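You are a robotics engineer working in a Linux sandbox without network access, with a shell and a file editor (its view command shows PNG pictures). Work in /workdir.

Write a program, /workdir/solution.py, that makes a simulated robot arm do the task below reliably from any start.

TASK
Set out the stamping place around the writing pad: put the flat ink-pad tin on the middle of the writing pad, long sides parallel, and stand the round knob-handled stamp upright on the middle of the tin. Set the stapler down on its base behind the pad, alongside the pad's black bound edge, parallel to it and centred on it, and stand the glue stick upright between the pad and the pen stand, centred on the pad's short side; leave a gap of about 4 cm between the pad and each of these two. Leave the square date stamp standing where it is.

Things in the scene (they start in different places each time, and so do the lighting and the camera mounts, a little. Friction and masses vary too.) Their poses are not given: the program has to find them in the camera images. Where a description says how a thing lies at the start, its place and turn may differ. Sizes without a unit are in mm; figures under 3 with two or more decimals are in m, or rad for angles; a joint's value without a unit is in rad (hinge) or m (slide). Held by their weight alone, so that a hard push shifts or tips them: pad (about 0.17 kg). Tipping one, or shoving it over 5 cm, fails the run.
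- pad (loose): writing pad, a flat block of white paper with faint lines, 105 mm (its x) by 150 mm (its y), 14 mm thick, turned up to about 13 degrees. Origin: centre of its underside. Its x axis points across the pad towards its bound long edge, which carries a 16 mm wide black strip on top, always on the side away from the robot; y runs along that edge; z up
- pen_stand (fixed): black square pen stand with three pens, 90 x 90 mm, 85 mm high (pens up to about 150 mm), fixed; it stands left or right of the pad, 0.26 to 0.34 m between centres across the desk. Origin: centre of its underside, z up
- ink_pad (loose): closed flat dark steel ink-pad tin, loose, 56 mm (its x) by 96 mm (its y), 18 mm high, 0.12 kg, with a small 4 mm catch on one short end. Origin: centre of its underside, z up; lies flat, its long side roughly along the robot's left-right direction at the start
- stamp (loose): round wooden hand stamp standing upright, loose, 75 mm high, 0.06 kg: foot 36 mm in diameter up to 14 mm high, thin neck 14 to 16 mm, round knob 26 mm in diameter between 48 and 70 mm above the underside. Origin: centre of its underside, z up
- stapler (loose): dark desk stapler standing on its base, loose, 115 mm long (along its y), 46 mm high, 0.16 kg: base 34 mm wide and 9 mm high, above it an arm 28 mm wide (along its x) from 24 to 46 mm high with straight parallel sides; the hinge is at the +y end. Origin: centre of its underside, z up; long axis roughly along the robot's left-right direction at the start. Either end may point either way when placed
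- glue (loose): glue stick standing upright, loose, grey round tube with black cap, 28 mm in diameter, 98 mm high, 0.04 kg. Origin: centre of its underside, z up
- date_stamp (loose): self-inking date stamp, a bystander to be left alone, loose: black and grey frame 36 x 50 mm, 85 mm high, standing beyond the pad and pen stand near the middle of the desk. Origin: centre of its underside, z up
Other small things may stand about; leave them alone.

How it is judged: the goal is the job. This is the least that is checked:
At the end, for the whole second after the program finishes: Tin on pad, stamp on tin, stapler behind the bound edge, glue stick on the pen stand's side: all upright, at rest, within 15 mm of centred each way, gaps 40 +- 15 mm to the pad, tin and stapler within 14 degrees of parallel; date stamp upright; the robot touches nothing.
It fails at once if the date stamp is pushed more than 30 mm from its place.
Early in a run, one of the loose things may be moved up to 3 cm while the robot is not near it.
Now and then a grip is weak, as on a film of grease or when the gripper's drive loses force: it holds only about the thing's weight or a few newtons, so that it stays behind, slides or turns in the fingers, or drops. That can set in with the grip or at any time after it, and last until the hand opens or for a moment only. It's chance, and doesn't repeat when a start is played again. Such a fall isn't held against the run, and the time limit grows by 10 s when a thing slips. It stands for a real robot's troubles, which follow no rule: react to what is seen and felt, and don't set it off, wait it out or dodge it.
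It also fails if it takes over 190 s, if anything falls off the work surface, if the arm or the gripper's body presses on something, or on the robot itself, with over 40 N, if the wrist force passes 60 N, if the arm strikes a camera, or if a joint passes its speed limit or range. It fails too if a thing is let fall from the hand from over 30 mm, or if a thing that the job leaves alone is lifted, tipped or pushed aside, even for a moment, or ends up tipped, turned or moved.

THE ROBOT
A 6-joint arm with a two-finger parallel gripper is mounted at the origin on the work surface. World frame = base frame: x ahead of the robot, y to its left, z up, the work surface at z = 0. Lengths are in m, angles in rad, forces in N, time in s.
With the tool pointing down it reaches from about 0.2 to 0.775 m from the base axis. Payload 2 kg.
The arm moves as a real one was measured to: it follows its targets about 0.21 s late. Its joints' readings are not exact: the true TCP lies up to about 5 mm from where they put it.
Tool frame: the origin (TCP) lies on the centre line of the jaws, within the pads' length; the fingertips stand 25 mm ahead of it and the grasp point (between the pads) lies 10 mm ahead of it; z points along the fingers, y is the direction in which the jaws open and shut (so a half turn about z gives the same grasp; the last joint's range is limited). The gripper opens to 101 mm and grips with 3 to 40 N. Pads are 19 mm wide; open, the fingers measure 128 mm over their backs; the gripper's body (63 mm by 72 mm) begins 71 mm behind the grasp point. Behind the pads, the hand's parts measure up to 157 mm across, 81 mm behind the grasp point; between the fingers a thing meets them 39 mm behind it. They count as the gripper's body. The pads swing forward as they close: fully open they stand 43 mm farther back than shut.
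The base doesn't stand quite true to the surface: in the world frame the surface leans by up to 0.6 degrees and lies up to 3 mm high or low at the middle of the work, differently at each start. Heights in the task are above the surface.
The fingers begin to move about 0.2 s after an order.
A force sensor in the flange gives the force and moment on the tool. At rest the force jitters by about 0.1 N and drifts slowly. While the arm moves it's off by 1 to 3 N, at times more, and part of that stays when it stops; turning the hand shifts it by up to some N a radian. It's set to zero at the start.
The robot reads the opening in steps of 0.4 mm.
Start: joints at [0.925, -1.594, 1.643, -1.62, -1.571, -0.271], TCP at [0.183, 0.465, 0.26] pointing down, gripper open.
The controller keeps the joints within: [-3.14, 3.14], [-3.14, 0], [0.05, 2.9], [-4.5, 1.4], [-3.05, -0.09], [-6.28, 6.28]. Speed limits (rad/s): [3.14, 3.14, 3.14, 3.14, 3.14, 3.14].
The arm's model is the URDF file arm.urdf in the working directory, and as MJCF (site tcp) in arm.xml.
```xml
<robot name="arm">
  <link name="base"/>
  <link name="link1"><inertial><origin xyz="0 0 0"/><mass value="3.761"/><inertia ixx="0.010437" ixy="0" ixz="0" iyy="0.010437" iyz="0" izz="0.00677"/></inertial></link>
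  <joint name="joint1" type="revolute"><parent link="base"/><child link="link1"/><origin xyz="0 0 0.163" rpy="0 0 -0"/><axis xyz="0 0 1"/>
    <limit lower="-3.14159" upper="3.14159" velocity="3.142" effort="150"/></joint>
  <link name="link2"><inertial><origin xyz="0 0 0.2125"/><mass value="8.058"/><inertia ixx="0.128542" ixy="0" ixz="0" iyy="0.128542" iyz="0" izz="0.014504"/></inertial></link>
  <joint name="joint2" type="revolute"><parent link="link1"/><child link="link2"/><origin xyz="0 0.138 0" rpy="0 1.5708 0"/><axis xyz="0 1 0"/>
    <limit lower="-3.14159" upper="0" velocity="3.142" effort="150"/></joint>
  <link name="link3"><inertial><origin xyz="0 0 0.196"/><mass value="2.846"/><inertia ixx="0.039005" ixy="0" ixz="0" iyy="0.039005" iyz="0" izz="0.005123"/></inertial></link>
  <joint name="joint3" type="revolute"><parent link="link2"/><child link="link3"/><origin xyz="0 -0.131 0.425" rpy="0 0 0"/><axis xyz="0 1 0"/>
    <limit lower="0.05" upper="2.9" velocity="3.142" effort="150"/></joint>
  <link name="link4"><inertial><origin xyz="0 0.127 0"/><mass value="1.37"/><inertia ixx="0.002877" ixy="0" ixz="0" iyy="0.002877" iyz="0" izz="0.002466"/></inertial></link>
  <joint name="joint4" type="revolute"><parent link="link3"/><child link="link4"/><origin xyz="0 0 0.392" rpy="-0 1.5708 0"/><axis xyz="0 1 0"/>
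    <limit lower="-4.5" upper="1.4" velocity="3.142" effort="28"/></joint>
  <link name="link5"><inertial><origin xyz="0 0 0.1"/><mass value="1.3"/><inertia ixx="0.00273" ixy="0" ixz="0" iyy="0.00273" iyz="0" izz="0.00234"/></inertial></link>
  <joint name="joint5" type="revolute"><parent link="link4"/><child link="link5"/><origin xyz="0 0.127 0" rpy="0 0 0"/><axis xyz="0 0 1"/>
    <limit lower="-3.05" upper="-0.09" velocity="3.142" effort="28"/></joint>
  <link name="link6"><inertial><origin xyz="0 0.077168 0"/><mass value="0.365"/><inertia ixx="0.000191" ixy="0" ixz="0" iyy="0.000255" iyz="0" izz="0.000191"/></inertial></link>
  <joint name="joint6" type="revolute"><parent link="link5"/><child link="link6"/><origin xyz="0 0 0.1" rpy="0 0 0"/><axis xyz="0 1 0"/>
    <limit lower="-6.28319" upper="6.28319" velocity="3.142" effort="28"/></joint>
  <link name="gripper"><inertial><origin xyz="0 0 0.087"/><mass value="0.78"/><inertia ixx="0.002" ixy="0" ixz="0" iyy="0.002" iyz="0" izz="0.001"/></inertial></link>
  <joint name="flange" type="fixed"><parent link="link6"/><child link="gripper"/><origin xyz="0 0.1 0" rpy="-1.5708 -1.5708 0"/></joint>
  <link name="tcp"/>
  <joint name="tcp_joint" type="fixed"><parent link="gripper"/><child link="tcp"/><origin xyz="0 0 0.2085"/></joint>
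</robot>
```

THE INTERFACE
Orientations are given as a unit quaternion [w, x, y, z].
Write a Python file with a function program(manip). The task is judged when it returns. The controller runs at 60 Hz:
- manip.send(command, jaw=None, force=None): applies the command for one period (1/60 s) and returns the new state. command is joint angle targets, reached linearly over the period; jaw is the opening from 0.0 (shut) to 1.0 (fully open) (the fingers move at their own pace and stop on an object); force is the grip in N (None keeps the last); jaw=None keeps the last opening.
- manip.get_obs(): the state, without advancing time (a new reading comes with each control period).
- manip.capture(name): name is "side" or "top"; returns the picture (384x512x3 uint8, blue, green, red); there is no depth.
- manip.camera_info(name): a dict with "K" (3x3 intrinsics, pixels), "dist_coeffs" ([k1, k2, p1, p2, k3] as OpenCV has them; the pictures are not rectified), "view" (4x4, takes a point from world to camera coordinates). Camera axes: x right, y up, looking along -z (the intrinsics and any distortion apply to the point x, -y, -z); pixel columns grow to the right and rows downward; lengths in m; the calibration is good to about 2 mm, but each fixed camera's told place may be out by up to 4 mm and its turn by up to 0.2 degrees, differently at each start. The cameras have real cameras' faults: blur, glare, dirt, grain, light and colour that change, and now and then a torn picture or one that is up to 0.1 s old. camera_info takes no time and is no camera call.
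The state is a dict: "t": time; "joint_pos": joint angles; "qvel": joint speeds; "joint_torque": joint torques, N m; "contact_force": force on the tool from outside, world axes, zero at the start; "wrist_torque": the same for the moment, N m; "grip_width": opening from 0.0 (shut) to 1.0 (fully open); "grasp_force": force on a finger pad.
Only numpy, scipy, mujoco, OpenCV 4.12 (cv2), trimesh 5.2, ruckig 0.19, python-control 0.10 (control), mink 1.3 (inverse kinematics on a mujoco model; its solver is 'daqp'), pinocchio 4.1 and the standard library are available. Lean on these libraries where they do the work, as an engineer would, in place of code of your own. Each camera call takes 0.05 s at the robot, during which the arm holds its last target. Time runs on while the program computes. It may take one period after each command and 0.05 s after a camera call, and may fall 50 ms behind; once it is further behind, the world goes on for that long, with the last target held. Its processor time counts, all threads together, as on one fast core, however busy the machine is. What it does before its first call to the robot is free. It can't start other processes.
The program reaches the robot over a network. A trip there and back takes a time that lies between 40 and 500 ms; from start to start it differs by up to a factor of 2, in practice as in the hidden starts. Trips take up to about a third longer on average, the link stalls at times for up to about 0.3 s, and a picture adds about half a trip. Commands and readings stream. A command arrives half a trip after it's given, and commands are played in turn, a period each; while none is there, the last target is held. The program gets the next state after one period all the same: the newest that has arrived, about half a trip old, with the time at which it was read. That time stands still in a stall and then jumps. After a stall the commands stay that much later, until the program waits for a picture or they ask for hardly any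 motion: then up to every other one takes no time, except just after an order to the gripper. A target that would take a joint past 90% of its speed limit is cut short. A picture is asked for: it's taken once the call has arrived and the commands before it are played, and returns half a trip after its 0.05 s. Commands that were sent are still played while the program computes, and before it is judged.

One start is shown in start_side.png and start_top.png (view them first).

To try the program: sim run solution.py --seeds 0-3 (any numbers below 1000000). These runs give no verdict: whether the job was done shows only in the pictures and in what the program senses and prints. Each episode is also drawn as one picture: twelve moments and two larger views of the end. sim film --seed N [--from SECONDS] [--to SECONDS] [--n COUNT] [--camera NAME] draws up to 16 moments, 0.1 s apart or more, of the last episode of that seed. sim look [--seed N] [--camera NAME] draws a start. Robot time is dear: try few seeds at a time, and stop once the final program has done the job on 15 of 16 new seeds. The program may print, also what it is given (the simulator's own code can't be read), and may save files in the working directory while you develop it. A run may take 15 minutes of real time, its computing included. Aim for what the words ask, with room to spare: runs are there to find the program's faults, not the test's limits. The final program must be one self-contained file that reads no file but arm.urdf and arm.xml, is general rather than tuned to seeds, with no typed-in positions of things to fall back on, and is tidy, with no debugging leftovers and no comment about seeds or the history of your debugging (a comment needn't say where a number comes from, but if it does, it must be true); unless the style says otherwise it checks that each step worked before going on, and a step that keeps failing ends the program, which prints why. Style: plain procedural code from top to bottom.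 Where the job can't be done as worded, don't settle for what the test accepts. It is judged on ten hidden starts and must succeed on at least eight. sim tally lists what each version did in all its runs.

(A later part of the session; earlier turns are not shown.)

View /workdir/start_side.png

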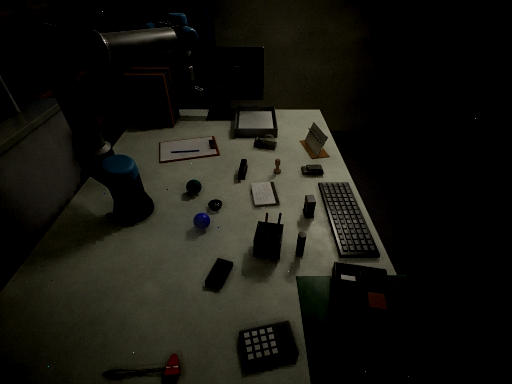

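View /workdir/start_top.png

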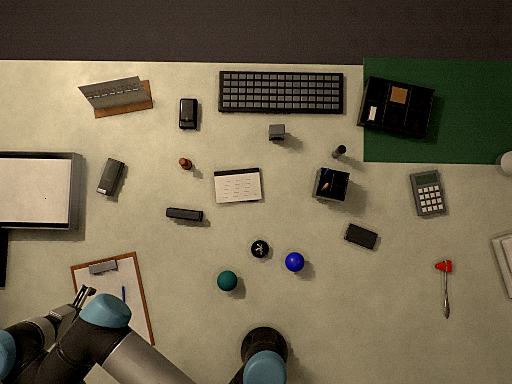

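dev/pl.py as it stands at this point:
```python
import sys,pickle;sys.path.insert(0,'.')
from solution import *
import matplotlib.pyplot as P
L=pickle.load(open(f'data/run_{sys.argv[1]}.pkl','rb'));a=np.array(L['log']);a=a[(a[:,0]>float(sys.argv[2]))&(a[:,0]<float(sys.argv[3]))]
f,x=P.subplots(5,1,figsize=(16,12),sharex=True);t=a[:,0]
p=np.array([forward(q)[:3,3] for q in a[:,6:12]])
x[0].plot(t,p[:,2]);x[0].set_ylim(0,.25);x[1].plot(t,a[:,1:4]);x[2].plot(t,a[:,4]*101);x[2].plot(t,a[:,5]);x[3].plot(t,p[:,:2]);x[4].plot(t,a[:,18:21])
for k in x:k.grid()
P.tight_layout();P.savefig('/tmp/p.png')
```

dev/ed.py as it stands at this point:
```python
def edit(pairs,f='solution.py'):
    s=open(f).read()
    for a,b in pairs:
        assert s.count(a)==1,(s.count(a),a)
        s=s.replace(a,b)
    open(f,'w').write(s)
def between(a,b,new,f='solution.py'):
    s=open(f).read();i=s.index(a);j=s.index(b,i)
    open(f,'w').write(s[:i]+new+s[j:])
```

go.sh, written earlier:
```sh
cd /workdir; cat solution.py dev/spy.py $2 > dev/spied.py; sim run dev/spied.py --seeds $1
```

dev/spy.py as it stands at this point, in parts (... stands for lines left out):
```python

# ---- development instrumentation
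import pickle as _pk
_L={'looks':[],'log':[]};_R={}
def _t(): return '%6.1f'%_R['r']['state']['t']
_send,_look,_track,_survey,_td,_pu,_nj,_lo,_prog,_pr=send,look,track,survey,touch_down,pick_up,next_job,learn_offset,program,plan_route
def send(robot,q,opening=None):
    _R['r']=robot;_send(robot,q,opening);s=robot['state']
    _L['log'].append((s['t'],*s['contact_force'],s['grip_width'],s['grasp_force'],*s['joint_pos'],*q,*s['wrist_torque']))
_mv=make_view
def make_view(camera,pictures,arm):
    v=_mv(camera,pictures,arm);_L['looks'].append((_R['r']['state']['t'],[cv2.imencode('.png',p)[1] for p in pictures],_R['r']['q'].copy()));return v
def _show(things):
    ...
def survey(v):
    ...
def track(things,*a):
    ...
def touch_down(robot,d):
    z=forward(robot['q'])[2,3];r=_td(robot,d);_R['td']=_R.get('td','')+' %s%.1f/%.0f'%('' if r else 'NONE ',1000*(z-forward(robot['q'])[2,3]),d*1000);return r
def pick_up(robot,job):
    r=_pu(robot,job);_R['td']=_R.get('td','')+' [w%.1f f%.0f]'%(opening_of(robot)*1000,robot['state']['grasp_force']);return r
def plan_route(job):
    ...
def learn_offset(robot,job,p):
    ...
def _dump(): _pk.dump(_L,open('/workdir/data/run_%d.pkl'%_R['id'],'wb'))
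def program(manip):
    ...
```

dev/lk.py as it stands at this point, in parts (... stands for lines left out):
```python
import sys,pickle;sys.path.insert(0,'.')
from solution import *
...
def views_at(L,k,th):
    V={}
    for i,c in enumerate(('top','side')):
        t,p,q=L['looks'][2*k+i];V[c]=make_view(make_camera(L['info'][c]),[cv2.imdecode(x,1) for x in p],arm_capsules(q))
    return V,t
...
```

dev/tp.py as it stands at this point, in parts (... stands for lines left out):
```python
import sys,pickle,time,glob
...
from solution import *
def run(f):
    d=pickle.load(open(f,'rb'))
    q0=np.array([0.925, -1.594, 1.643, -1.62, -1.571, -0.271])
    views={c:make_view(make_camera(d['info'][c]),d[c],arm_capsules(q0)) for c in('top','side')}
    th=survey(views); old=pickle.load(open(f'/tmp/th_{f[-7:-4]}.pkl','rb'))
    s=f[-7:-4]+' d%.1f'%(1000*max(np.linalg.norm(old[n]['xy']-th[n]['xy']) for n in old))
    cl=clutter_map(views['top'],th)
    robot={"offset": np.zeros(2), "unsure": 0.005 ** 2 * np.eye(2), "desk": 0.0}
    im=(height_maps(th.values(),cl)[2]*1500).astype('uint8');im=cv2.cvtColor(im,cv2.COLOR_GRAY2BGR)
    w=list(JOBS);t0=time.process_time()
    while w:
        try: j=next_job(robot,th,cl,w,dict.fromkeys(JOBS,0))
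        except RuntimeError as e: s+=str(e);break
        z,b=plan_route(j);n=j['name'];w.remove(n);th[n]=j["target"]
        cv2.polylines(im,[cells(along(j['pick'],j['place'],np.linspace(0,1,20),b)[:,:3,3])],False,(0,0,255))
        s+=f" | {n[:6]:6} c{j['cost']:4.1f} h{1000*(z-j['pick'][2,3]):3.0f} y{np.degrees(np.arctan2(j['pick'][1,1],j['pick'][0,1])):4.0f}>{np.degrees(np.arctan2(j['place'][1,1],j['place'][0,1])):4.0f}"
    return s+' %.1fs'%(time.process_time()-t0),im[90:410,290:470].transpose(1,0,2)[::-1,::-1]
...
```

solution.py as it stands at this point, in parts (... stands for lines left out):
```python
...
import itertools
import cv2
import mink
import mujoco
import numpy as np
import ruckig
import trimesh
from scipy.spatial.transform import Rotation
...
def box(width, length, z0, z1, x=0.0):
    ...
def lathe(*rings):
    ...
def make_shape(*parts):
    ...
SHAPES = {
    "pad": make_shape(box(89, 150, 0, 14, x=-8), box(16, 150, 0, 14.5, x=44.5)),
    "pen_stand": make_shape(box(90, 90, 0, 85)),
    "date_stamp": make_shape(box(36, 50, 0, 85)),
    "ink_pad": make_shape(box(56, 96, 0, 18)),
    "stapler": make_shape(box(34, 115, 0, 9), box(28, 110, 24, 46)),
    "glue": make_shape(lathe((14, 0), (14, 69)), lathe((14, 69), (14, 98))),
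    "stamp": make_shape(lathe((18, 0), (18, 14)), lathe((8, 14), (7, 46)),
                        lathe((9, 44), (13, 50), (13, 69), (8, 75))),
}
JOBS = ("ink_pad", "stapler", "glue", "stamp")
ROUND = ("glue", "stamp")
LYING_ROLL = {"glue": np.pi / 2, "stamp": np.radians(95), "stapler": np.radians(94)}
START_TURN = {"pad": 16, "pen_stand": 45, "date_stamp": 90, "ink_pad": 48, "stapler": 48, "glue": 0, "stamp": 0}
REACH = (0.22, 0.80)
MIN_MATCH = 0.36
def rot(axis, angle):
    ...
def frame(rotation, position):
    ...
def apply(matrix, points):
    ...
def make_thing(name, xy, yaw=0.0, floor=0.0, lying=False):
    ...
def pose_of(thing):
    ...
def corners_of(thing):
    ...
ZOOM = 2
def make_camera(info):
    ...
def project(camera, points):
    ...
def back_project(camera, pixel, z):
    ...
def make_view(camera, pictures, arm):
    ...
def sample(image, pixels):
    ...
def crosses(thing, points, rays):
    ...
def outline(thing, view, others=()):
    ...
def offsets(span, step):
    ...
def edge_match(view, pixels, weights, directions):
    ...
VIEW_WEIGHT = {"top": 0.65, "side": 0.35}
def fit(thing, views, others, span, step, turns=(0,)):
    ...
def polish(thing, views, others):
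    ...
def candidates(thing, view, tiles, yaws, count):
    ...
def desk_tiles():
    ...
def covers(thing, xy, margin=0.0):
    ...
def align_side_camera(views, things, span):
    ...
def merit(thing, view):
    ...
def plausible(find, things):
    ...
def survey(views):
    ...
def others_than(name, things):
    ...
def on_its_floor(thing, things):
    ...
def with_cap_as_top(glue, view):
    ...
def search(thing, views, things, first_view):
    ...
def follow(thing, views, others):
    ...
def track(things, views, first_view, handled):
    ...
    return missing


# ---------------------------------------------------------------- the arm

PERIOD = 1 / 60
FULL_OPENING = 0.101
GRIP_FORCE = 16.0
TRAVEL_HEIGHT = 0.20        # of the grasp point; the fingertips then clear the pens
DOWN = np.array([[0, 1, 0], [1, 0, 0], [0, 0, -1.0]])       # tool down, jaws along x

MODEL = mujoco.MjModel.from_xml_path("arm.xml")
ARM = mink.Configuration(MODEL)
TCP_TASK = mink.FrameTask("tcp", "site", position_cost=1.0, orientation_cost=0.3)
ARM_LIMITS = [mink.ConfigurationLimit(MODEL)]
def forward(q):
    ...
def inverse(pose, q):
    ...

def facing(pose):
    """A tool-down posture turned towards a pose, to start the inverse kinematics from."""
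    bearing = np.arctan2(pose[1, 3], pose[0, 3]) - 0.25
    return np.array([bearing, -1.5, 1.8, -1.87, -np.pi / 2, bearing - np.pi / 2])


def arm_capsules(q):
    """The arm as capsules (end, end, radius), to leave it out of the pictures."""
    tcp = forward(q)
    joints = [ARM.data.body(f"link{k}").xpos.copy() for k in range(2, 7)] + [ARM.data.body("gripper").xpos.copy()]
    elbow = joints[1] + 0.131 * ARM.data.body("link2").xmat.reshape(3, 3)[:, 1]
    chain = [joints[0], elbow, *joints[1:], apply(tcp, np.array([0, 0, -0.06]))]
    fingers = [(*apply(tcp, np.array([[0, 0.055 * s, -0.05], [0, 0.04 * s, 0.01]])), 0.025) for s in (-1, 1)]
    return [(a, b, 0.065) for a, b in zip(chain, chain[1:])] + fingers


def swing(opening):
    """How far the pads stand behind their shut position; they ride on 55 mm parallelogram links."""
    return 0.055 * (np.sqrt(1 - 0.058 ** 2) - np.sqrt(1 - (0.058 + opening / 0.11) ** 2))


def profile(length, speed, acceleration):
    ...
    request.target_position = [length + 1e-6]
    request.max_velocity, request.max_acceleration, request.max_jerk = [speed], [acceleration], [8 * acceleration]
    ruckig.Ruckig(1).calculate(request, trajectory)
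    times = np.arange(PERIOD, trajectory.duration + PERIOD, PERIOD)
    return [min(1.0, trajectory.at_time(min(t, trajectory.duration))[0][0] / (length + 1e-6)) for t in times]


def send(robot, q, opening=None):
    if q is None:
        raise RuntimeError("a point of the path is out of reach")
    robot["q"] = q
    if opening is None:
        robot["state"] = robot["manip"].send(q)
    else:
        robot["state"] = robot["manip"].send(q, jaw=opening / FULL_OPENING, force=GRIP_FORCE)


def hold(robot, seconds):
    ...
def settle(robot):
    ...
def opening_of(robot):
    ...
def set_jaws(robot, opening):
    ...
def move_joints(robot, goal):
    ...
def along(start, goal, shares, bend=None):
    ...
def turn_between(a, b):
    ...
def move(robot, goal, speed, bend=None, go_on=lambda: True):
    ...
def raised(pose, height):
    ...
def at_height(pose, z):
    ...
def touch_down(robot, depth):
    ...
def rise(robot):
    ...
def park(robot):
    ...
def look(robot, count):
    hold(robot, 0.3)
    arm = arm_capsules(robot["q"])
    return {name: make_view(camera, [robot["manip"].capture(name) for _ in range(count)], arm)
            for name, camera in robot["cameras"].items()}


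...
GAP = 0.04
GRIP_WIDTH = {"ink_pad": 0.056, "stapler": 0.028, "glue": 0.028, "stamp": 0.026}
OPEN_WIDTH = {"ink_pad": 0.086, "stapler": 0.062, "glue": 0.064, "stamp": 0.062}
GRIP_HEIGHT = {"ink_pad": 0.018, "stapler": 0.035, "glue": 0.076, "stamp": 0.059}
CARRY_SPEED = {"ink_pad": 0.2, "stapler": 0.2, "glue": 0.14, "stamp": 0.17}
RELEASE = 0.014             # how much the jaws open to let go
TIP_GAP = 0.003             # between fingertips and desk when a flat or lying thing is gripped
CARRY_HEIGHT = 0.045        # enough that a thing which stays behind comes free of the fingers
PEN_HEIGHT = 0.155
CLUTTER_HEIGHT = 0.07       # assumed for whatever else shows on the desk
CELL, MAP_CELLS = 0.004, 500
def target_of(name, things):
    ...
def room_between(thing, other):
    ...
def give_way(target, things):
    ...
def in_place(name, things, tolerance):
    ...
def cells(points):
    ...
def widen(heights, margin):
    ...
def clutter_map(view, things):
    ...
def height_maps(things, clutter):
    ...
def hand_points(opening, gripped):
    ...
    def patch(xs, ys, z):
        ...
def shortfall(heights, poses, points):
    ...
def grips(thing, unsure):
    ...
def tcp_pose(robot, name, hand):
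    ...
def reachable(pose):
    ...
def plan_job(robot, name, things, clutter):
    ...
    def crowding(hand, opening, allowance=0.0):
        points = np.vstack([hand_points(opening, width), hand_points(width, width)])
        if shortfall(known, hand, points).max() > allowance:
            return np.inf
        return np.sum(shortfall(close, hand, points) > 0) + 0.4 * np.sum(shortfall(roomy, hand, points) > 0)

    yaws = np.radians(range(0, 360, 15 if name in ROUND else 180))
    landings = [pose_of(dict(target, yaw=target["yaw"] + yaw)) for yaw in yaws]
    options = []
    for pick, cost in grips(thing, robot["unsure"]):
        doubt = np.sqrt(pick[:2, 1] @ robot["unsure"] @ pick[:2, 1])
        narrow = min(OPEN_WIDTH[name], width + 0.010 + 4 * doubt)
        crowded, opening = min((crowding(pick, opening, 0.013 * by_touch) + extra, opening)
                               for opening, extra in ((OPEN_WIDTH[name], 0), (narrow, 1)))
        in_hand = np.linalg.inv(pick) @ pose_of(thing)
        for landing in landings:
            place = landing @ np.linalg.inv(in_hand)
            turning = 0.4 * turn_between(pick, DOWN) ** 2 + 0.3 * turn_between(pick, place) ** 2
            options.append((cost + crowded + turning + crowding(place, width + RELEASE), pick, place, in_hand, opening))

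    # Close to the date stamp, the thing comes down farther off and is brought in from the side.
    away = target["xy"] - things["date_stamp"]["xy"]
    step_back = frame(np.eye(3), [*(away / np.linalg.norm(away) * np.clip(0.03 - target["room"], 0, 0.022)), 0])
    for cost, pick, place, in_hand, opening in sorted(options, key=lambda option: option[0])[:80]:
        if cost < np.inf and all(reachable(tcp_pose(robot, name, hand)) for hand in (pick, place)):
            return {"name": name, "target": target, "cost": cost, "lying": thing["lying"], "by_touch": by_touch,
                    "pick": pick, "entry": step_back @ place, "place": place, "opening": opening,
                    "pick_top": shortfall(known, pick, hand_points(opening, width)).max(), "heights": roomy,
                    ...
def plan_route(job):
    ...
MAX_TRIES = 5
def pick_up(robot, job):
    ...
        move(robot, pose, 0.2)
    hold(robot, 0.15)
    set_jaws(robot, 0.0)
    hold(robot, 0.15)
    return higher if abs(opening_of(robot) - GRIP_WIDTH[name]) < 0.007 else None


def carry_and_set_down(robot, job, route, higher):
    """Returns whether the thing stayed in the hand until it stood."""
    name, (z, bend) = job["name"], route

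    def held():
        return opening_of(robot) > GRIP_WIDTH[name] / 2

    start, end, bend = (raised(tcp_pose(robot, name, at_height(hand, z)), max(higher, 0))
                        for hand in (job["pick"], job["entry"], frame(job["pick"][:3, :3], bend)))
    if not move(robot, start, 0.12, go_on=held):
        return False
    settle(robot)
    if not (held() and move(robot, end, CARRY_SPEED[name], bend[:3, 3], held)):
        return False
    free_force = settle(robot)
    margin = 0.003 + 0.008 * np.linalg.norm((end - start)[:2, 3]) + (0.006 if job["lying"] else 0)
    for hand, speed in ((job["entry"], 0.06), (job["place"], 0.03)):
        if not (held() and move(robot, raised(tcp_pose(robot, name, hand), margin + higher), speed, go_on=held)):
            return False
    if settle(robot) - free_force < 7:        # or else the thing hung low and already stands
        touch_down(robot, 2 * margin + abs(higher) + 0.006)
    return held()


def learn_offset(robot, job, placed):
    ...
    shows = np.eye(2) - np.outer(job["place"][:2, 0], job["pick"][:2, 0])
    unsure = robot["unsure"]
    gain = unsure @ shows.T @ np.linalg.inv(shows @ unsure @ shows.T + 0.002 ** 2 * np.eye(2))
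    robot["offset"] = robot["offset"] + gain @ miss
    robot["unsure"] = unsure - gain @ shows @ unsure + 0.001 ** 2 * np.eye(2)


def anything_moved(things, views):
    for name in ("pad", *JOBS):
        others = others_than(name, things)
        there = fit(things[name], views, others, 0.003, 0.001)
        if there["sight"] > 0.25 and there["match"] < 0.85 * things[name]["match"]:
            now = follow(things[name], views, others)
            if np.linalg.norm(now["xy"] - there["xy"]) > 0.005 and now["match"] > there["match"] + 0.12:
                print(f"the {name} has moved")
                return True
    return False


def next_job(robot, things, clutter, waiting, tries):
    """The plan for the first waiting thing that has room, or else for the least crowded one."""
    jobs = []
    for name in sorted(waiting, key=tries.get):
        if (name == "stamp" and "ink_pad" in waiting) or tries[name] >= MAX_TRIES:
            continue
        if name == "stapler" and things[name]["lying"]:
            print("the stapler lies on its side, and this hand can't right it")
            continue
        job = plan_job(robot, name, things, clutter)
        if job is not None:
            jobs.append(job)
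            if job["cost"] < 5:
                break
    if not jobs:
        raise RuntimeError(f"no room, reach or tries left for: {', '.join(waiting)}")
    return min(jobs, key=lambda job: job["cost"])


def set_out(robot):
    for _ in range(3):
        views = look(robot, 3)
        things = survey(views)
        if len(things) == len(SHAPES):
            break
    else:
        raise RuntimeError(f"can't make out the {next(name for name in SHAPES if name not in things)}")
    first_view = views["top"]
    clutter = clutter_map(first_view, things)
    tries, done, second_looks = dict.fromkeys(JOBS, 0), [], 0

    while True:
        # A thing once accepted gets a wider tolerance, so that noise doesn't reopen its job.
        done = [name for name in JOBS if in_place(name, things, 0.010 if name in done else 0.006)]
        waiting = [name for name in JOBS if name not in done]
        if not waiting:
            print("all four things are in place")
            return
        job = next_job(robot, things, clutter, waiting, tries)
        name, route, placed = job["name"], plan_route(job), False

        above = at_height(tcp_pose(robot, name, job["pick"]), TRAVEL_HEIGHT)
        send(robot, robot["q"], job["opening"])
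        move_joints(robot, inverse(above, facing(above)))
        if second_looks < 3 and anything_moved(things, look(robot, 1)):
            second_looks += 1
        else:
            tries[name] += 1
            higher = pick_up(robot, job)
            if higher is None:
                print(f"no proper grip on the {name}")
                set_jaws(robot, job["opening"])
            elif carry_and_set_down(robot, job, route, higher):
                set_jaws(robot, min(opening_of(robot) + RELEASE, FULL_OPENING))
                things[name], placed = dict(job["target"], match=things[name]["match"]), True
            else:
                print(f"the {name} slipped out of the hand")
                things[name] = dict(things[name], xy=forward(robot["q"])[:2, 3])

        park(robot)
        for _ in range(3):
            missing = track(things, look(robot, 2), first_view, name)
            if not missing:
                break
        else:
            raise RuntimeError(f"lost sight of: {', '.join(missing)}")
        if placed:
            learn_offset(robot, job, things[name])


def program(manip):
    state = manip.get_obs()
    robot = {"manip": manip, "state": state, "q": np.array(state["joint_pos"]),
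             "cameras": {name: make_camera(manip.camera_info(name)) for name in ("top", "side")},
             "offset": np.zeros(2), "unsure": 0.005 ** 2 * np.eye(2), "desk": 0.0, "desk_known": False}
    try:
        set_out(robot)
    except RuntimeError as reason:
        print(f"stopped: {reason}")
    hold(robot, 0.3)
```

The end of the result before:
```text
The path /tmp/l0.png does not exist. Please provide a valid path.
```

```bash
cd /workdir; python - <<'E'
s=open('dev/lk.py').read().split('\n')
s[11]="    print(k,t,[(n[:5],'%.2f %.2f s%.2f'%(th[n]['match'],f['match'],f['sight'])) for n in('pad',*JOBS) for f in [fit(th[n],V,others_than(n,th),.003,.001)]])"
open('dev/lk.py','w').write('\n'.join(s))
E
python dev/lk.py 44429 1; cp /tmp/l.png /tmp/l0.png; python dev/lk.py 28527 0 1
```

View /tmp/l.png

View /tmp/l0.png

View /workdir/pics/part_0_1.png

```text
1 9.025 [('pad', '0.59 0.60 s1.00'), ('ink_p', '0.62 0.34 s0.35'), ('stapl', '0.82 0.83 s1.00'), ('glue', '0.74 0.74 s1.00'), ('stamp', '0.77 0.76 s1.00')]
0 0.225 [('pad', '0.73 0.74 s1.00'), ('ink_p', '0.83 0.84 s1.00'), ('stapl', '0.64 0.66 s1.00'), ('glue', '0.76 0.76 s1.00'), ('stamp', '0.72 0.71 s1.00')]
1 9.7667 [('pad', '0.73 0.76 s0.65'), ('ink_p', '0.83 0.85 s0.76'), ('stapl', '0.64 0.66 s1.00'), ('glue', '0.76 0.74 s0.86'), ('stamp', '0.72 0.72 s0.65')]
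```

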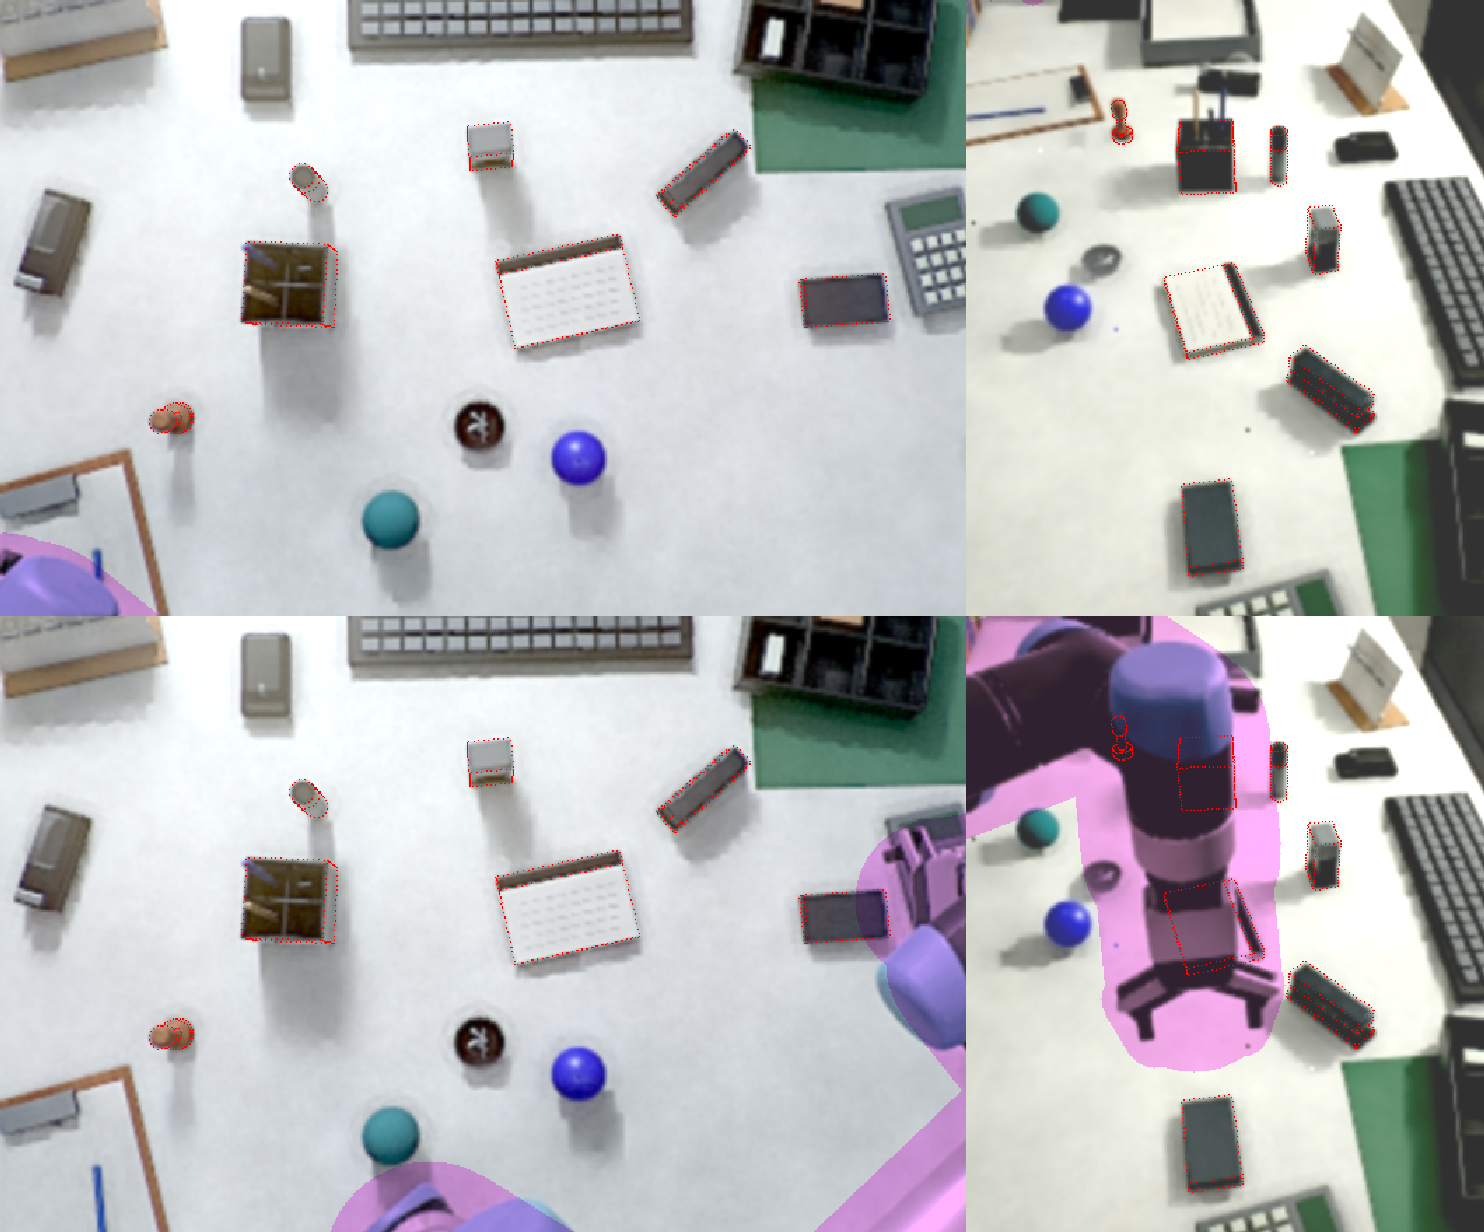

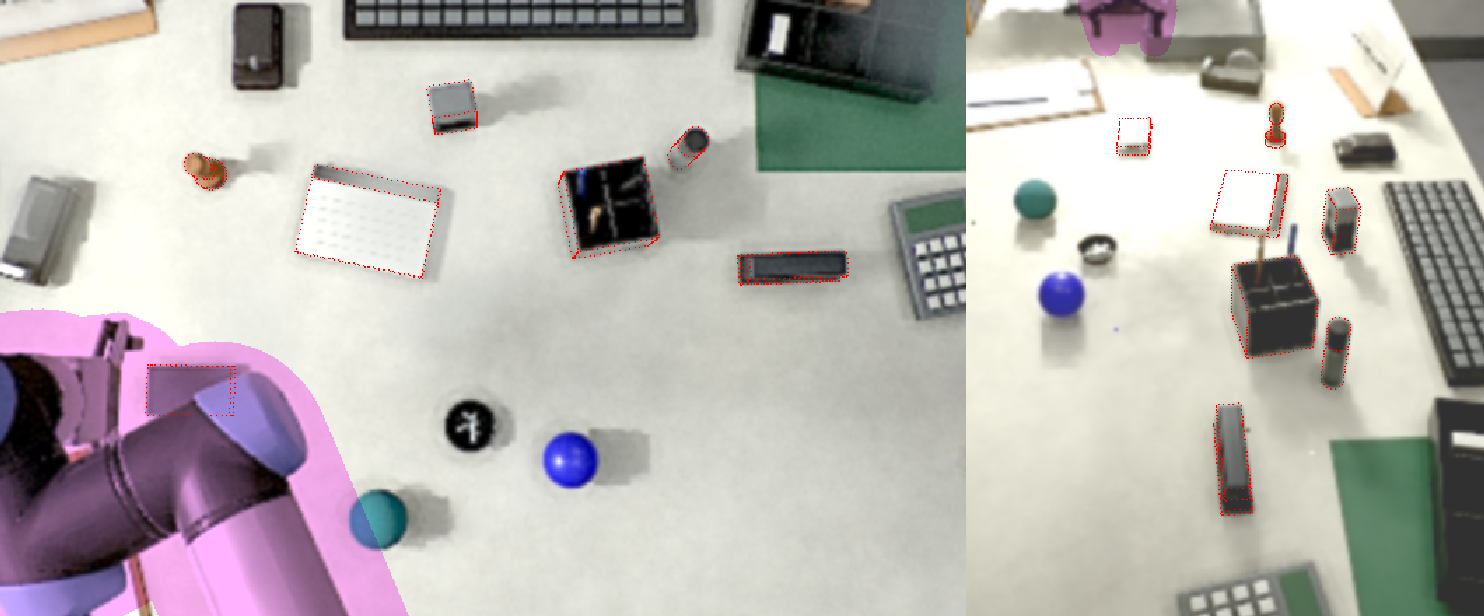

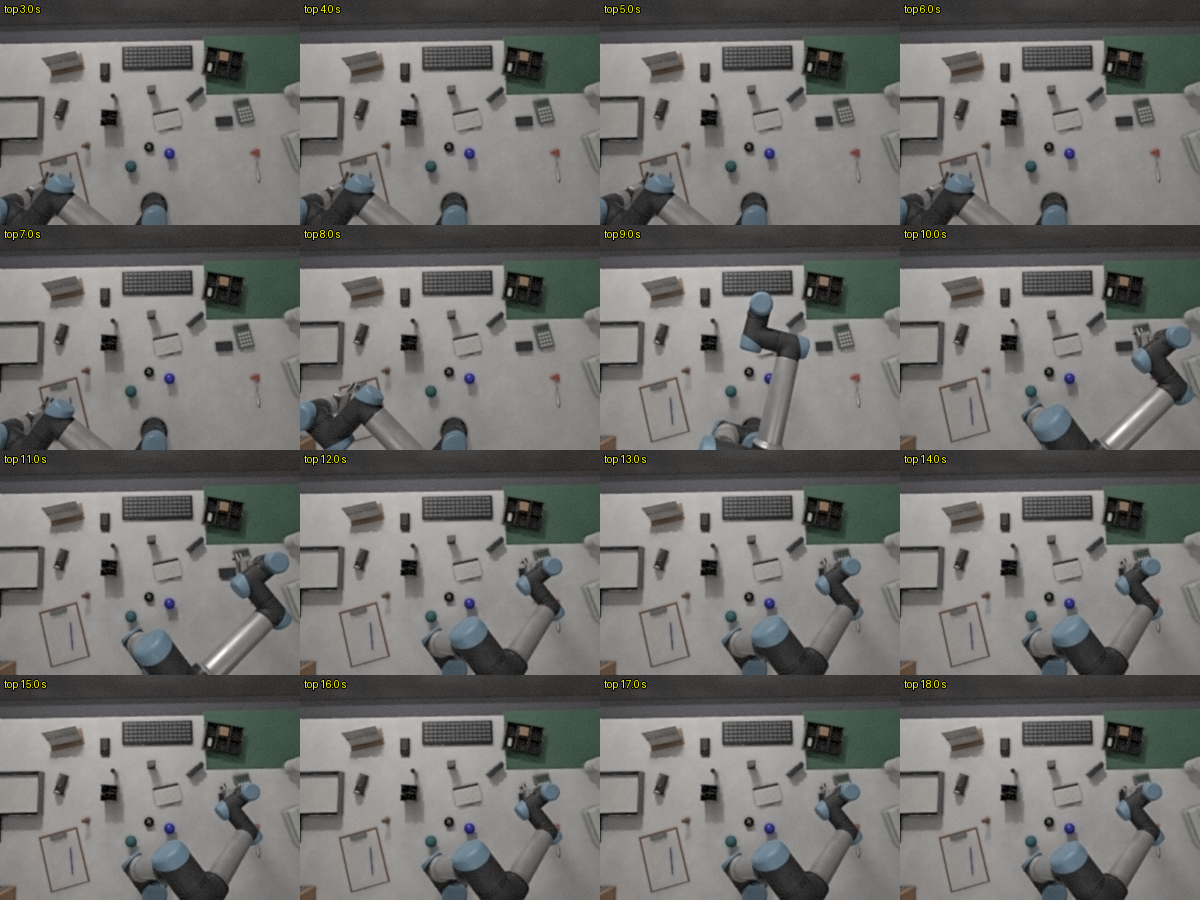

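```bash
cd /workdir; cat > dev/x1.py <<'E'

def program(manip):
    state = manip.get_obs()
    robot = {"manip": manip, "state": state, "q": np.array(state["joint_pos"]),"cameras": {name: make_camera(manip.camera_info(name)) for name in ("top", "side")}}
    ident=int(abs(manip.camera_info('top')['view'][0,3])*1e9)%100000
    P=[]
    while manip.get_obs()['t']<20:
        P.append((manip.capture('top'),manip.get_obs()['t']));hold(robot,.5)
    import pickle;pickle.dump((P,manip.camera_info('top')),open(f'/workdir/data/seq_{ident}.pkl','wb'));print(ident)
    if ident!=44429: return
    manip.send(robot['q'],jaw=.8,force=3)
    p=frame(DOWN,[.3,-.3,.2]);move_joints(robot,inverse(p,facing(p)));move(robot,at_height(p,.009),.2);f0=settle(robot);z=.009
    for i in range(600):
        z-=.0015/60;send(robot,inverse(at_height(p,z),robot['q']));s=robot['state']
        if i%20==0:print('%.1f %.1f %.1f %.1f'%(z*1000,s['contact_force'][2]-f0,s['grip_width']*101,s['grasp_force']))
        if s['contact_force'][2]-f0>14:break
    move(robot,at_height(p,.03),.1)
E
cat solution.py dev/x1.py > dev/spied.py; sim run dev/spied.py --seeds 0-3; cat > dev/seq.py <<'E'
import pickle,glob,numpy as np,cv2
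for f in glob.glob('data/seq_*'):
    P,_=pickle.load(open(f,'rb'));L=[cv2.GaussianBlur(np.log(p.astype('f4').mean(2)+20),(0,0),1.2) for p,t in P]
    L=[l-cv2.blur(l,(41,41)) for l in L]
    print(f,[(round(P[i][1],1),round(P[i+1][1],1),int(n),np.argwhere(d).mean(0).round()) for i in range(len(L)-1) for d in[abs(L[i+1]-L[i])>.3] for n in[d.sum()] if n>15])
E
python dev/seq.py
```

```text
seed 0: ran (30.97 s)
  peaks (forces smoothed over 0.04 s; joint_speed as a share of its limit): {'wrist_N': 16.74, 'joint_speed': 0.44}
  printed:
    44429
    9.0 0.1 80.9 0.0
    8.5 -0.3 80.9 0.0
    8.0 0.4 80.9 0.0
    7.5 0.4 80.9 0.0
    7.0 0.2 80.9 0.0
    6.5 0.0 80.9 0.0
    6.0 -0.1 80.9 0.0
    5.5 0.3 80.9 0.0
    5.0 1.8 80.9 0.7
    4.5 12.2 80.9 6.1
    4.0 13.7 81.3 6.5
seed 1: ran (21.92 s)
  peaks (forces smoothed over 0.04 s; joint_speed as a share of its limit): {'wrist_N': 0.03, 'joint_speed': 0.0}
  printed:
    28527
seed 2: ran (22.28 s)
  peaks (forces smoothed over 0.04 s; joint_speed as a share of its limit): {'wrist_N': 0.02, 'joint_speed': 0.0}
  printed:
    23820
seed 3: ran (22.17 s)
  peaks (forces smoothed over 0.04 s; joint_speed as a share of its limit): {'wrist_N': 0.03, 'joint_speed': 0.0}
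  printed:
    26765
seed 0 drawn, picture: /workdir/pics/film_40_0.png
seed 1 drawn, picture: /workdir/pics/film_40_1.png
seed 2 drawn, picture: /workdir/pics/film_40_2.png
seed 3 drawn, picture: /workdir/pics/film_40_3.png
4 run
data/seq_26765.pkl []
data/seq_23820.pkl []
data/seq_44429.pkl []
data/seq_28527.pkl []
```

```bash
cd /workdir; python - <<'E'
import pickle,glob,numpy as np,cv2
o=[]
for f in sorted(glob.glob('data/seq_*')):
    P,_=pickle.load(open(f,'rb'));a=P[0][0].astype('f4').mean(2);b=P[-1][0].astype('f4').mean(2);b*=a.mean()/b.mean();o.append(np.clip(128+2*(a-b),0,255)[80:320])
cv2.imwrite('/tmp/c.png',np.vstack([np.hstack(o[:2]),np.hstack(o[2:])]))
E
python dev/pl.py 28527 8 22
```

View /tmp/c.png

View /tmp/p.png

```text
[ WARN:0@0.054] global loadsave.cpp:1063 imwrite_ Unsupported depth image for selected encoder is fallbacked to CV_8U.
```

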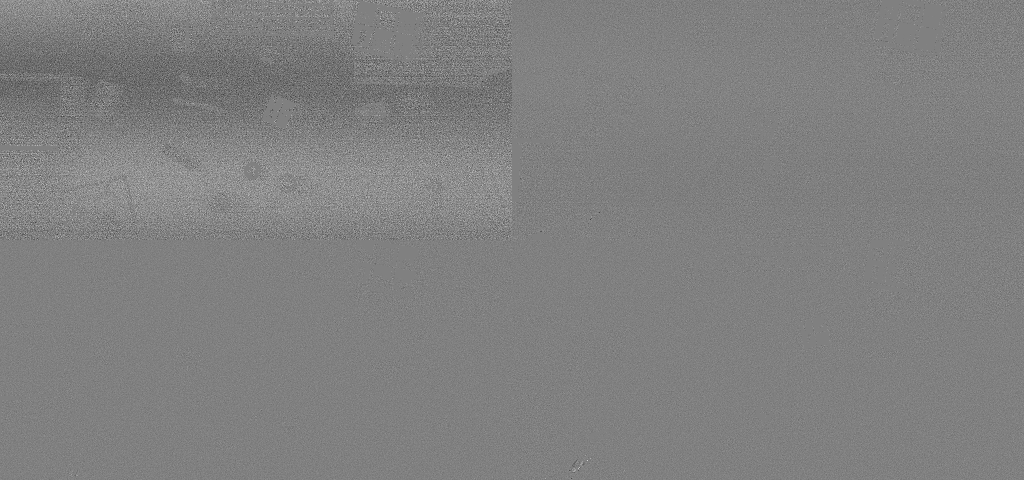

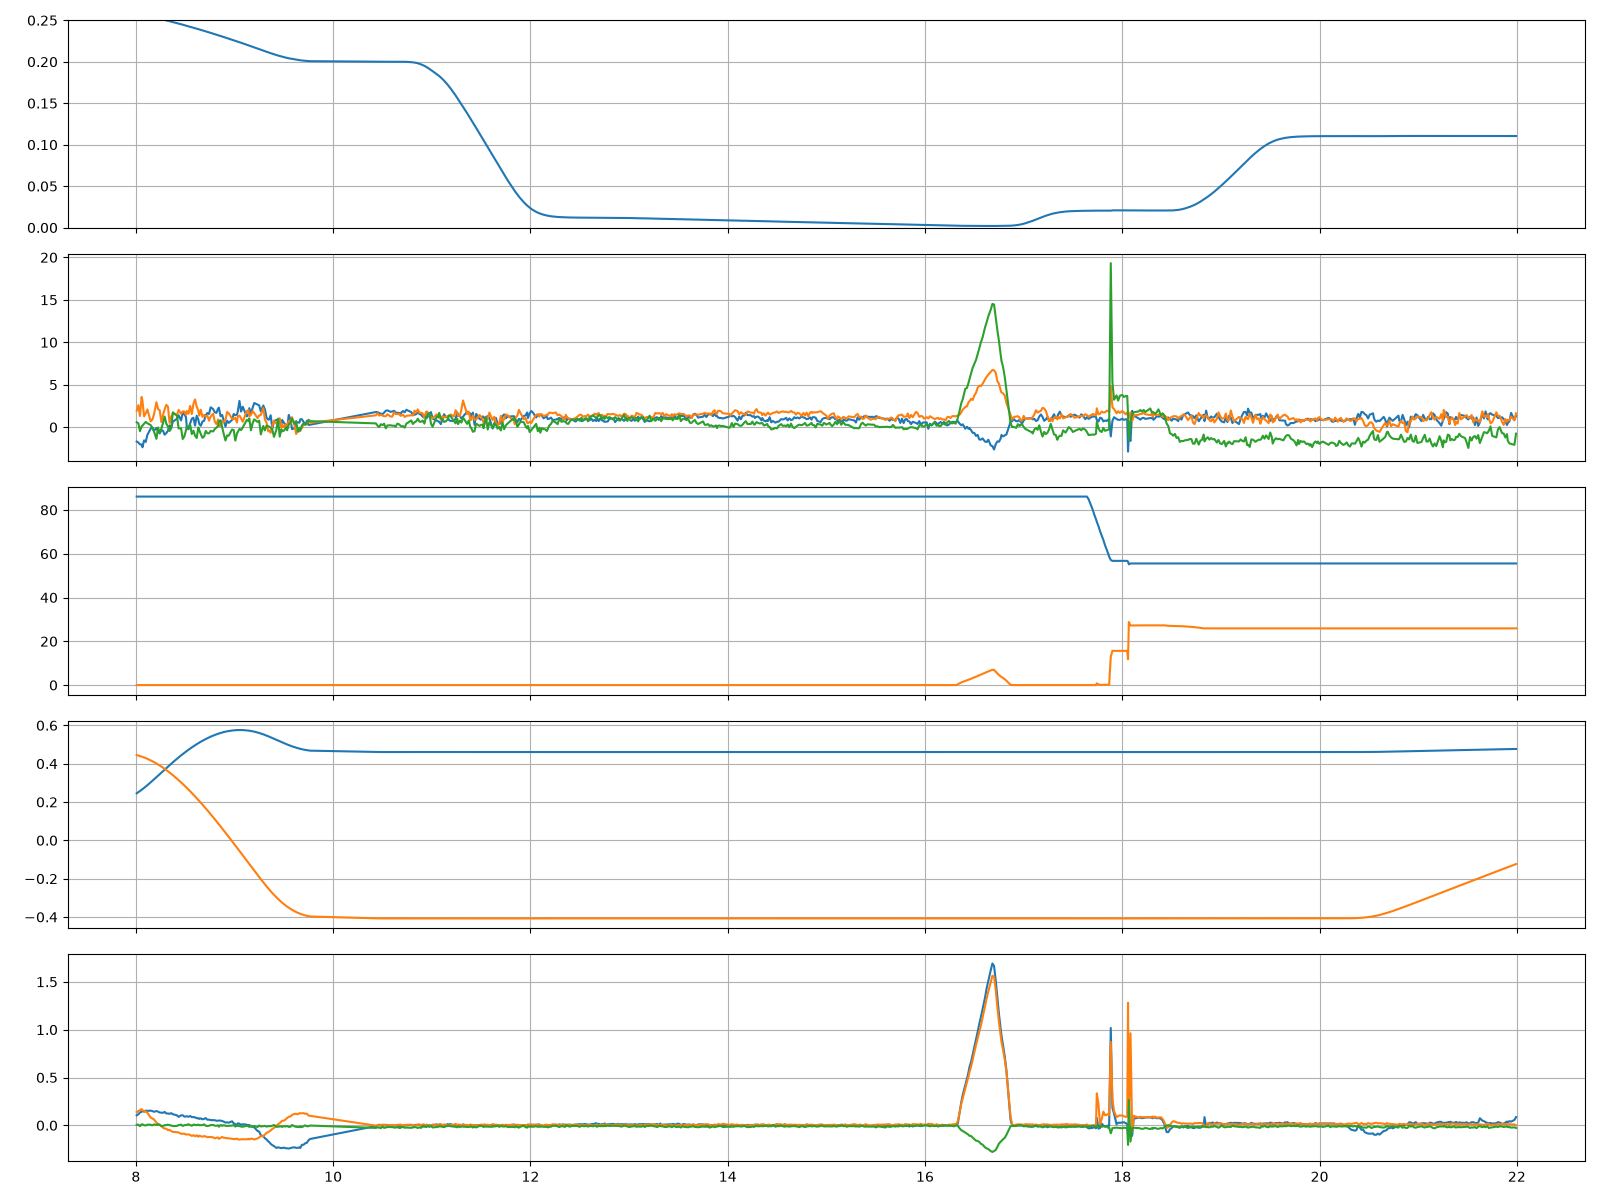

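```bash
cd /workdir; python - <<'E'
import sys;sys.path.insert(0,'dev')
from ed import *
between('def arm_capsules(','def swing(','''def arm_capsules(q, opening):
    """The arm as capsules (end, end, radius), to leave it out of the pictures."""
    tcp = forward(q)
    joints = [ARM.data.body(name).xpos.copy() for name in ("link2", "link3", "link4", "link5", "link6", "gripper")]
    elbow = joints[1] + 0.131 * ARM.data.body("link2").xmat.reshape(3, 3)[:, 1]
    chain = [joints[0], elbow, *joints[1:], apply(tcp, np.array([0, 0, -0.09]))]
    capsules = list(zip(chain, chain[1:], (0.07, 0.07, 0.055, 0.06, 0.06, 0.055, 0.042)))
    for side in (-1, 1):
        back = swing(opening)
        finger = apply(tcp, np.array([[0, side * 0.025, -0.07], [0, side * (opening / 2 + 0.015), -0.02 - back],
                                      [0, side * (opening / 2 + 0.007), 0.018 - back]]))
        capsules += [(finger[0], finger[1], 0.022), (finger[1], finger[2], 0.015)]
    return capsules


''')
between('def anything_moved(','def next_job(','''def as_planned(name, things, views):
    """Whether the thing to be gripped is seen in its place, and no other is seen to have left its own."""
    for other in ("pad", *JOBS):
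        thing, rest = things[other], others_than(other, things)
        there = fit(thing, views, rest, 0.003, 0.001)
        if other == name and (there["sight"] < 0.2 or there["match"] < MIN_MATCH):
            return False
        if other == name or (there["sight"] > 0.4 and there["match"] < 0.85 * thing["match"]):
            best = fit(thing, views, rest, 0.034, 0.002, (-10, -5, 0, 5, 10))
            better_by = 0.0 if other == name else 0.12
            if np.linalg.norm(best["xy"] - thing["xy"]) > 0.007 and best["match"] > there["match"] + better_by:
                return False
    return True


''')
between('def pick_up(','def carry_and_set_down(','''def hover(robot, job):
    """Bring the open hand to just above the thing. The fingers are left soft, so that they yield."""
    pose = tcp_pose(robot, job["name"], job["pick"])
    above = at_height(pose, TRAVEL_HEIGHT)
    send(robot, robot["q"], job["opening"], SOFT_FORCE)
    move_joints(robot, inverse(above, facing(above)))
    move(robot, raised(pose, job["hover"]), 0.25)


def pick_up(robot, job):
    """Go down and grip. Returns how much higher than planned the hand took hold, or None."""
    name, opening = job["name"], job["opening"]
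    pose, higher = tcp_pose(robot, name, job["pick"]), 0.0
    margin = 0.008 if robot["desk_known"] else 0.012

    def fingers_free():
        return robot["state"]["grasp_force"] < 2

    move(robot, raised(pose, job["tips_down"] + margin) if job["by_touch"] else pose, 0.06, go_on=fingers_free)
    settle(robot)
    if not fingers_free():
        return None
    if job["by_touch"]:
        closing = (swing(opening) - swing(GRIP_WIDTH[name])) * -pose[2, 2]
        if not touch_down(robot, 2 * margin + job["tips_down"] + closing + TIP_GAP):
            return None
        higher = forward(robot["q"])[2, 3] + closing + TIP_GAP - pose[2, 3]
        move(robot, raised(pose, higher), 0.1)
        hold(robot, 0.15)
    for _ in range(2):
        set_jaws(robot, 0.0)
        hold(robot, 0.3)
        if abs(opening_of(robot) - GRIP_WIDTH[name]) > 0.007:
            return None
        if robot["state"]["grasp_force"] > GRIP_FORCE / 3:
            if job["by_touch"] and not robot["desk_known"]:
                robot["desk"], robot["desk_known"], higher = higher, True, 0.0
            return higher
        print(f"the grip on the {name} is weak")
        set_jaws(robot, opening)
    return None


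''')
edit([
('def send(robot, q, opening=None):','def send(robot, q, opening=None, force=GRIP_FORCE):'),
('jaw=opening / FULL_OPENING, force=GRIP_FORCE)','jaw=opening / FULL_OPENING, force=force)'),
('GRIP_FORCE = 16.0\n','GRIP_FORCE = 16.0           # a held thing that is pressed down slides in the fingers before the wrist is overloaded\nSOFT_FORCE = 3.0\n'),
('''    hold(robot, 0.3)
    arm = arm_capsules(robot["q"])''','''    hold(robot, 0.3)
    arm = arm_capsules(robot["q"], opening_of(robot))'''),
('''            return {"name": name, "target"''','''            open_hand = hand_points(opening, width)
            hover = corners_of(thing)[:, 2].max() + 0.025 - apply(pick, open_hand)[:, 2].min()
            return {"name": name, "target"'''),
('''"pick_top": shortfall(known, pick, hand_points(opening, width)).max(), "heights": roomy,''','''"hover": hover, "tips_down": shortfall(known, pick, open_hand).max(), "heights": roomy,'''),
('tries, done, second_looks = dict.fromkeys(JOBS, 0), [], 0','tries, done, doubted = dict.fromkeys(JOBS, 0), [], set()'),
('''        above = at_height(tcp_pose(robot, name, job["pick"]), TRAVEL_HEIGHT)
        send(robot, robot["q"], job["opening"])
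        move_joints(robot, inverse(above, facing(above)))
        if second_looks < 3 and anything_moved(things, look(robot, 1)):
            second_looks += 1
''','''        hover(robot, job)
        if name not in doubted and not as_planned(name, things, look(robot, 1)):
            print(f"something may have moved; looking again before gripping the {name}")
            doubted.add(name)
'''),
('''    for hand, speed in ((job["entry"], 0.06), (job["place"], 0.03)):''','''    for hand, speed in ((job["entry"], 0.06), (job["place"], 0.03)):'''),
])
edit([("def send(robot,q,opening=None):\n    _R['r']=robot;_send(robot,q,opening)","def send(robot,q,*a):\n    _R['r']=robot;_send(robot,q,*a)")],'dev/spy.py')
edit([('arm_capsules(q)','arm_capsules(q,.07)')],'dev/lk.py');edit([('arm_capsules(q0)','arm_capsules(q0,.1)')],'dev/tp.py')
E
cat >> dev/spy.py <<'E'
_ap=as_planned
def as_planned(name,things,views):
    r=_ap(name,things,views)
    if not r:
        f=fit(things[name],views,others_than(name,things),.003,.001);print(_t(),'look',len(_L['looks'])//2-1,'%s m%.2f s%.2f'%(name,f['match'],f['sight']))
    return r
E
time bash dev/go.sh 1-4
```

```text
seed 1: ran (93.09 s, 6.12 s of it while the program computed)
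  peaks (forces smoothed over 0.04 s; joint_speed as a share of its limit): {'wrist_N': 13.33, 'joint_speed': 0.44}
  printed:
    id 28527
       0.2 pad [479. -80.] 0.73 | ink_p [ -82. -317.] -9 m0.83 | stapl [  -8. -188.] 29 m0.64 | glue [184. 138.] 0 m0.76 | stamp [ 35. 798.] 0 m0.72
      31.8 pad [479. -80.] 0.71 | ink_p [-2.  1.] 1 m0.82 | stapl [  -7. -189.] 29 m0.66 | glue [184. 138.] 0 m0.76 | stamp [-45. 479.] 0 m0.70
             ink_pad c0.0 h90 9.8/24 [w55.5 f18] 5.9/17 offset [-1.7 -0.3] desk 2.2
      49.7 pad [479. -80.] 0.68 | ink_p [-2.  1.] 0 m0.82 | stapl [-1.  2.] -1 m0.71 | glue [184. 138.] 0 m0.75 | stamp [-45. 478.] 0 m0.70
             stapler c0.7 h45 [w27.8 f17] 4.2/15 offset [-1.9  1.3] desk 2.2
      69.0 pad [479. -80.] 0.68 | ink_p [-2.  1.] 1 m0.82 | stapl [-1.  2.] -1 m0.72 | glue [1. 4.] 0 m0.82 | stamp [-45. 479.] 0 m0.70
             glue c1.2 h45 [w28.2 f16] 4.3/16 offset [-2.7  4.2] desk 2.2
      89.8 pad [479. -80.] 0.66 | ink_p [-2.  1.] 0 m0.82 | stapl [-1.  2.] -1 m0.72 | glue [1. 4.] 0 m0.81 | stamp [4. 1.] 0 m0.60
             stamp c0.7 h61 [w25.4 f15] 7.7/20 offset [-1.1  4.2] desk 2.2
    all four things are in place
seed 2: ran (105.91 s, 7.07 s of it while the program computed)
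  peaks (forces smoothed over 0.04 s; joint_speed as a share of its limit): {'wrist_N': 14.02, 'joint_speed': 0.44}
  printed:
    id 23820
       0.2 pad [503. 222.] 0.58 | ink_p [ 132. -580.] 29 m0.81 | stapl [-246.   15.] -22 m0.69 | glue [113. 166.] 0 m0.73 | stamp [102.  63.] 0 m0.64
      11.1 look 1 ink_pad m0.75 s0.47
    something may have moved; looking again before gripping the ink_pad
      14.3 pad [503. 222.] 0.56 | ink_p [ 132. -580.] 30 m0.81 | stapl [-245.   16.] -22 m0.69 | glue [112. 165.] 0 m0.73 | stamp [106.  92.] 0 m0.65
      42.3 pad [503. 222.] 0.57 | ink_p [1. 0.] 0 m0.64 | stapl [-245.   15.] -21 m0.68 | glue [113. 166.] 0 m0.73 | stamp [ 237. -488.] 0 m0.65
             ink_pad c0.1 h90 13.9/24 [w55.5 f19] 3.7/22 offset [ 0.9 -0.4] desk -1.9
      62.9 pad [503. 222.] 0.57 | ink_p [1. 1.] 1 m0.58 | stapl [-245.   15.] -21 m0.69 | glue [3. 3.] 0 m0.69 | stamp [ 237. -489.] 0 m0.64
             glue c1.3 h45 [w27.4 f16] 6.1/15 offset [1.4 2.5] desk -1.9
      81.9 pad [503. 222.] 0.57 | ink_p [0. 0.] -1 m0.59 | stapl [2. 2.] -1 m0.63 | glue [3. 3.] 0 m0.69 | stamp [ 238. -488.] 0 m0.65
             stapler c0.2 h52 [w27.8 f16] 4.3/16 offset [1.8 2.6] desk -1.9
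     102.5 pad [503. 222.] 0.56 | ink_p [1. 0.] 0 m0.59 | stapl [2. 2.] -1 m0.64 | glue [3. 3.] 0 m0.68 | stamp [-2. -2.] 0 m0.77
             stamp c0.8 h66 [w25.4 f14] 4.3/21 offset [1.3 2.4] desk -1.9
    all four things are in place
seed 3: ran (102.14 s, 6.23 s of it while the program computed)
  peaks (forces smoothed over 0.04 s; joint_speed as a share of its limit): {'wrist_N': 17.01, 'joint_speed': 0.44}
  printed:
    id 26765
       0.2 pad [ 456. -239.] 0.79 | ink_p [ 30. 518.] 1 m0.73 | stapl [  44. -134.] -21 m0.58 | glue [-101. -310.] 0 m0.83 | stamp [105. 118.] 0 m0.63
      32.7 pad [ 456. -240.] 0.81 | ink_p [1. 3.] -1 m0.81 | stapl [  45. -134.] -20 m0.58 | glue [-101. -310.] 0 m0.83 | stamp [135. 634.] 0 m0.64
             ink_pad c0.0 h52 12.2/24 [w55.5 f18] 3.1/20 offset [0.7 0. ] desk -0.2
      51.5 pad [ 456. -240.] 0.81 | ink_p [1. 3.] -1 m0.81 | stapl [-0. -1.] 0 m0.79 | glue [-101. -310.] 0 m0.82 | stamp [135. 634.] 0 m0.64
             stapler c0.1 h45 [w27.8 f17] 4.2/14 offset [ 0.9 -0.2] desk -0.2
      72.6 pad [ 456. -240.] 0.78 | ink_p [1. 3.] -1 m0.77 | stapl [-0. -1.] 0 m0.79 | glue [-3. -1.] 0 m0.82 | stamp [135. 634.] 0 m0.64
             glue c1.4 h52 [w27.4 f16] 3.9/17 offset [ 0.9 -0.1] desk -0.2
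      98.4 pad [ 456. -240.] 0.78 | ink_p [1. 3.] -1 m0.78 | stapl [-0. -1.] 0 m0.79 | glue [-3. -1.] 0 m0.81 | stamp [3. 3.] 0 m0.69
             stamp c0.7 h61 [w25.4 f15] 11.5/22 offset [2.7 0.8] desk -0.2
    all four things are in place
seed 4: ran (95.41 s, 6.17 s of it while the program computed)
  peaks (forces smoothed over 0.04 s; joint_speed as a share of its limit): {'wrist_N': 11.17, 'joint_speed': 0.44}
  printed:
    id 91123
       0.2 pad [484. 150.] 0.70 | ink_p [ 197. -371.] 4 m0.86 | stapl [-124. -497.] -3 m0.71 | glue [-88. 295.] 0 m0.71 | stamp [-143.  518.] 0 m0.74
      29.5 pad [484. 150.] 0.68 | ink_p [-4. -2.] -1 m0.73 | stapl [-124. -497.] -3 m0.71 | glue [-88. 295.] 0 m0.72 | stamp [ 59. 149.] 0 m0.75
             ink_pad c0.0 h52 7.6/24 [w55.5 f19] 6.4/19 offset [-3.8  0.7] desk 4.4
      51.7 pad [484. 150.] 0.68 | ink_p [-4. -2.] -1 m0.73 | stapl [-1. -2.] -1 m0.70 | glue [-88. 295.] 0 m0.72 | stamp [ 59. 149.] 0 m0.74
             stapler c0.0 h45 [w27.8 f16] 8.7/20 offset [-4.2  0.8] desk 4.4
      75.3 pad [484. 150.] 0.66 | ink_p [-4. -2.] -1 m0.70 | stapl [-1. -2.] -1 m0.70 | glue [2. 3.] 0 m0.72 | stamp [ 59. 149.] 0 m0.74
             glue c1.2 h52 [w27.8 f10] NONE 17.0/17 offset [-3.5  4. ] desk 4.4
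      92.3 pad [484. 150.] 0.67 | ink_p [-4. -2.] -1 m0.74 | stapl [-2. -2.] -1 m0.71 | glue [2. 3.] 0 m0.73 | stamp [0. 3.] 0 m0.71
             stamp c0.8 h61 [w25.0 f15] 3.7/15 offset [-3.1  4. ] desk 4.4
    all four things are in place
seed 1 drawn, picture: /workdir/pics/film_44_1.png
seed 2 drawn, picture: /workdir/pics/film_44_2.png
seed 3 drawn, picture: /workdir/pics/film_44_3.png
seed 4 drawn, picture: /workdir/pics/film_44_4.png
4 run

real	1m45.173s
user	0m0.036s
sys	0m0.004s
```

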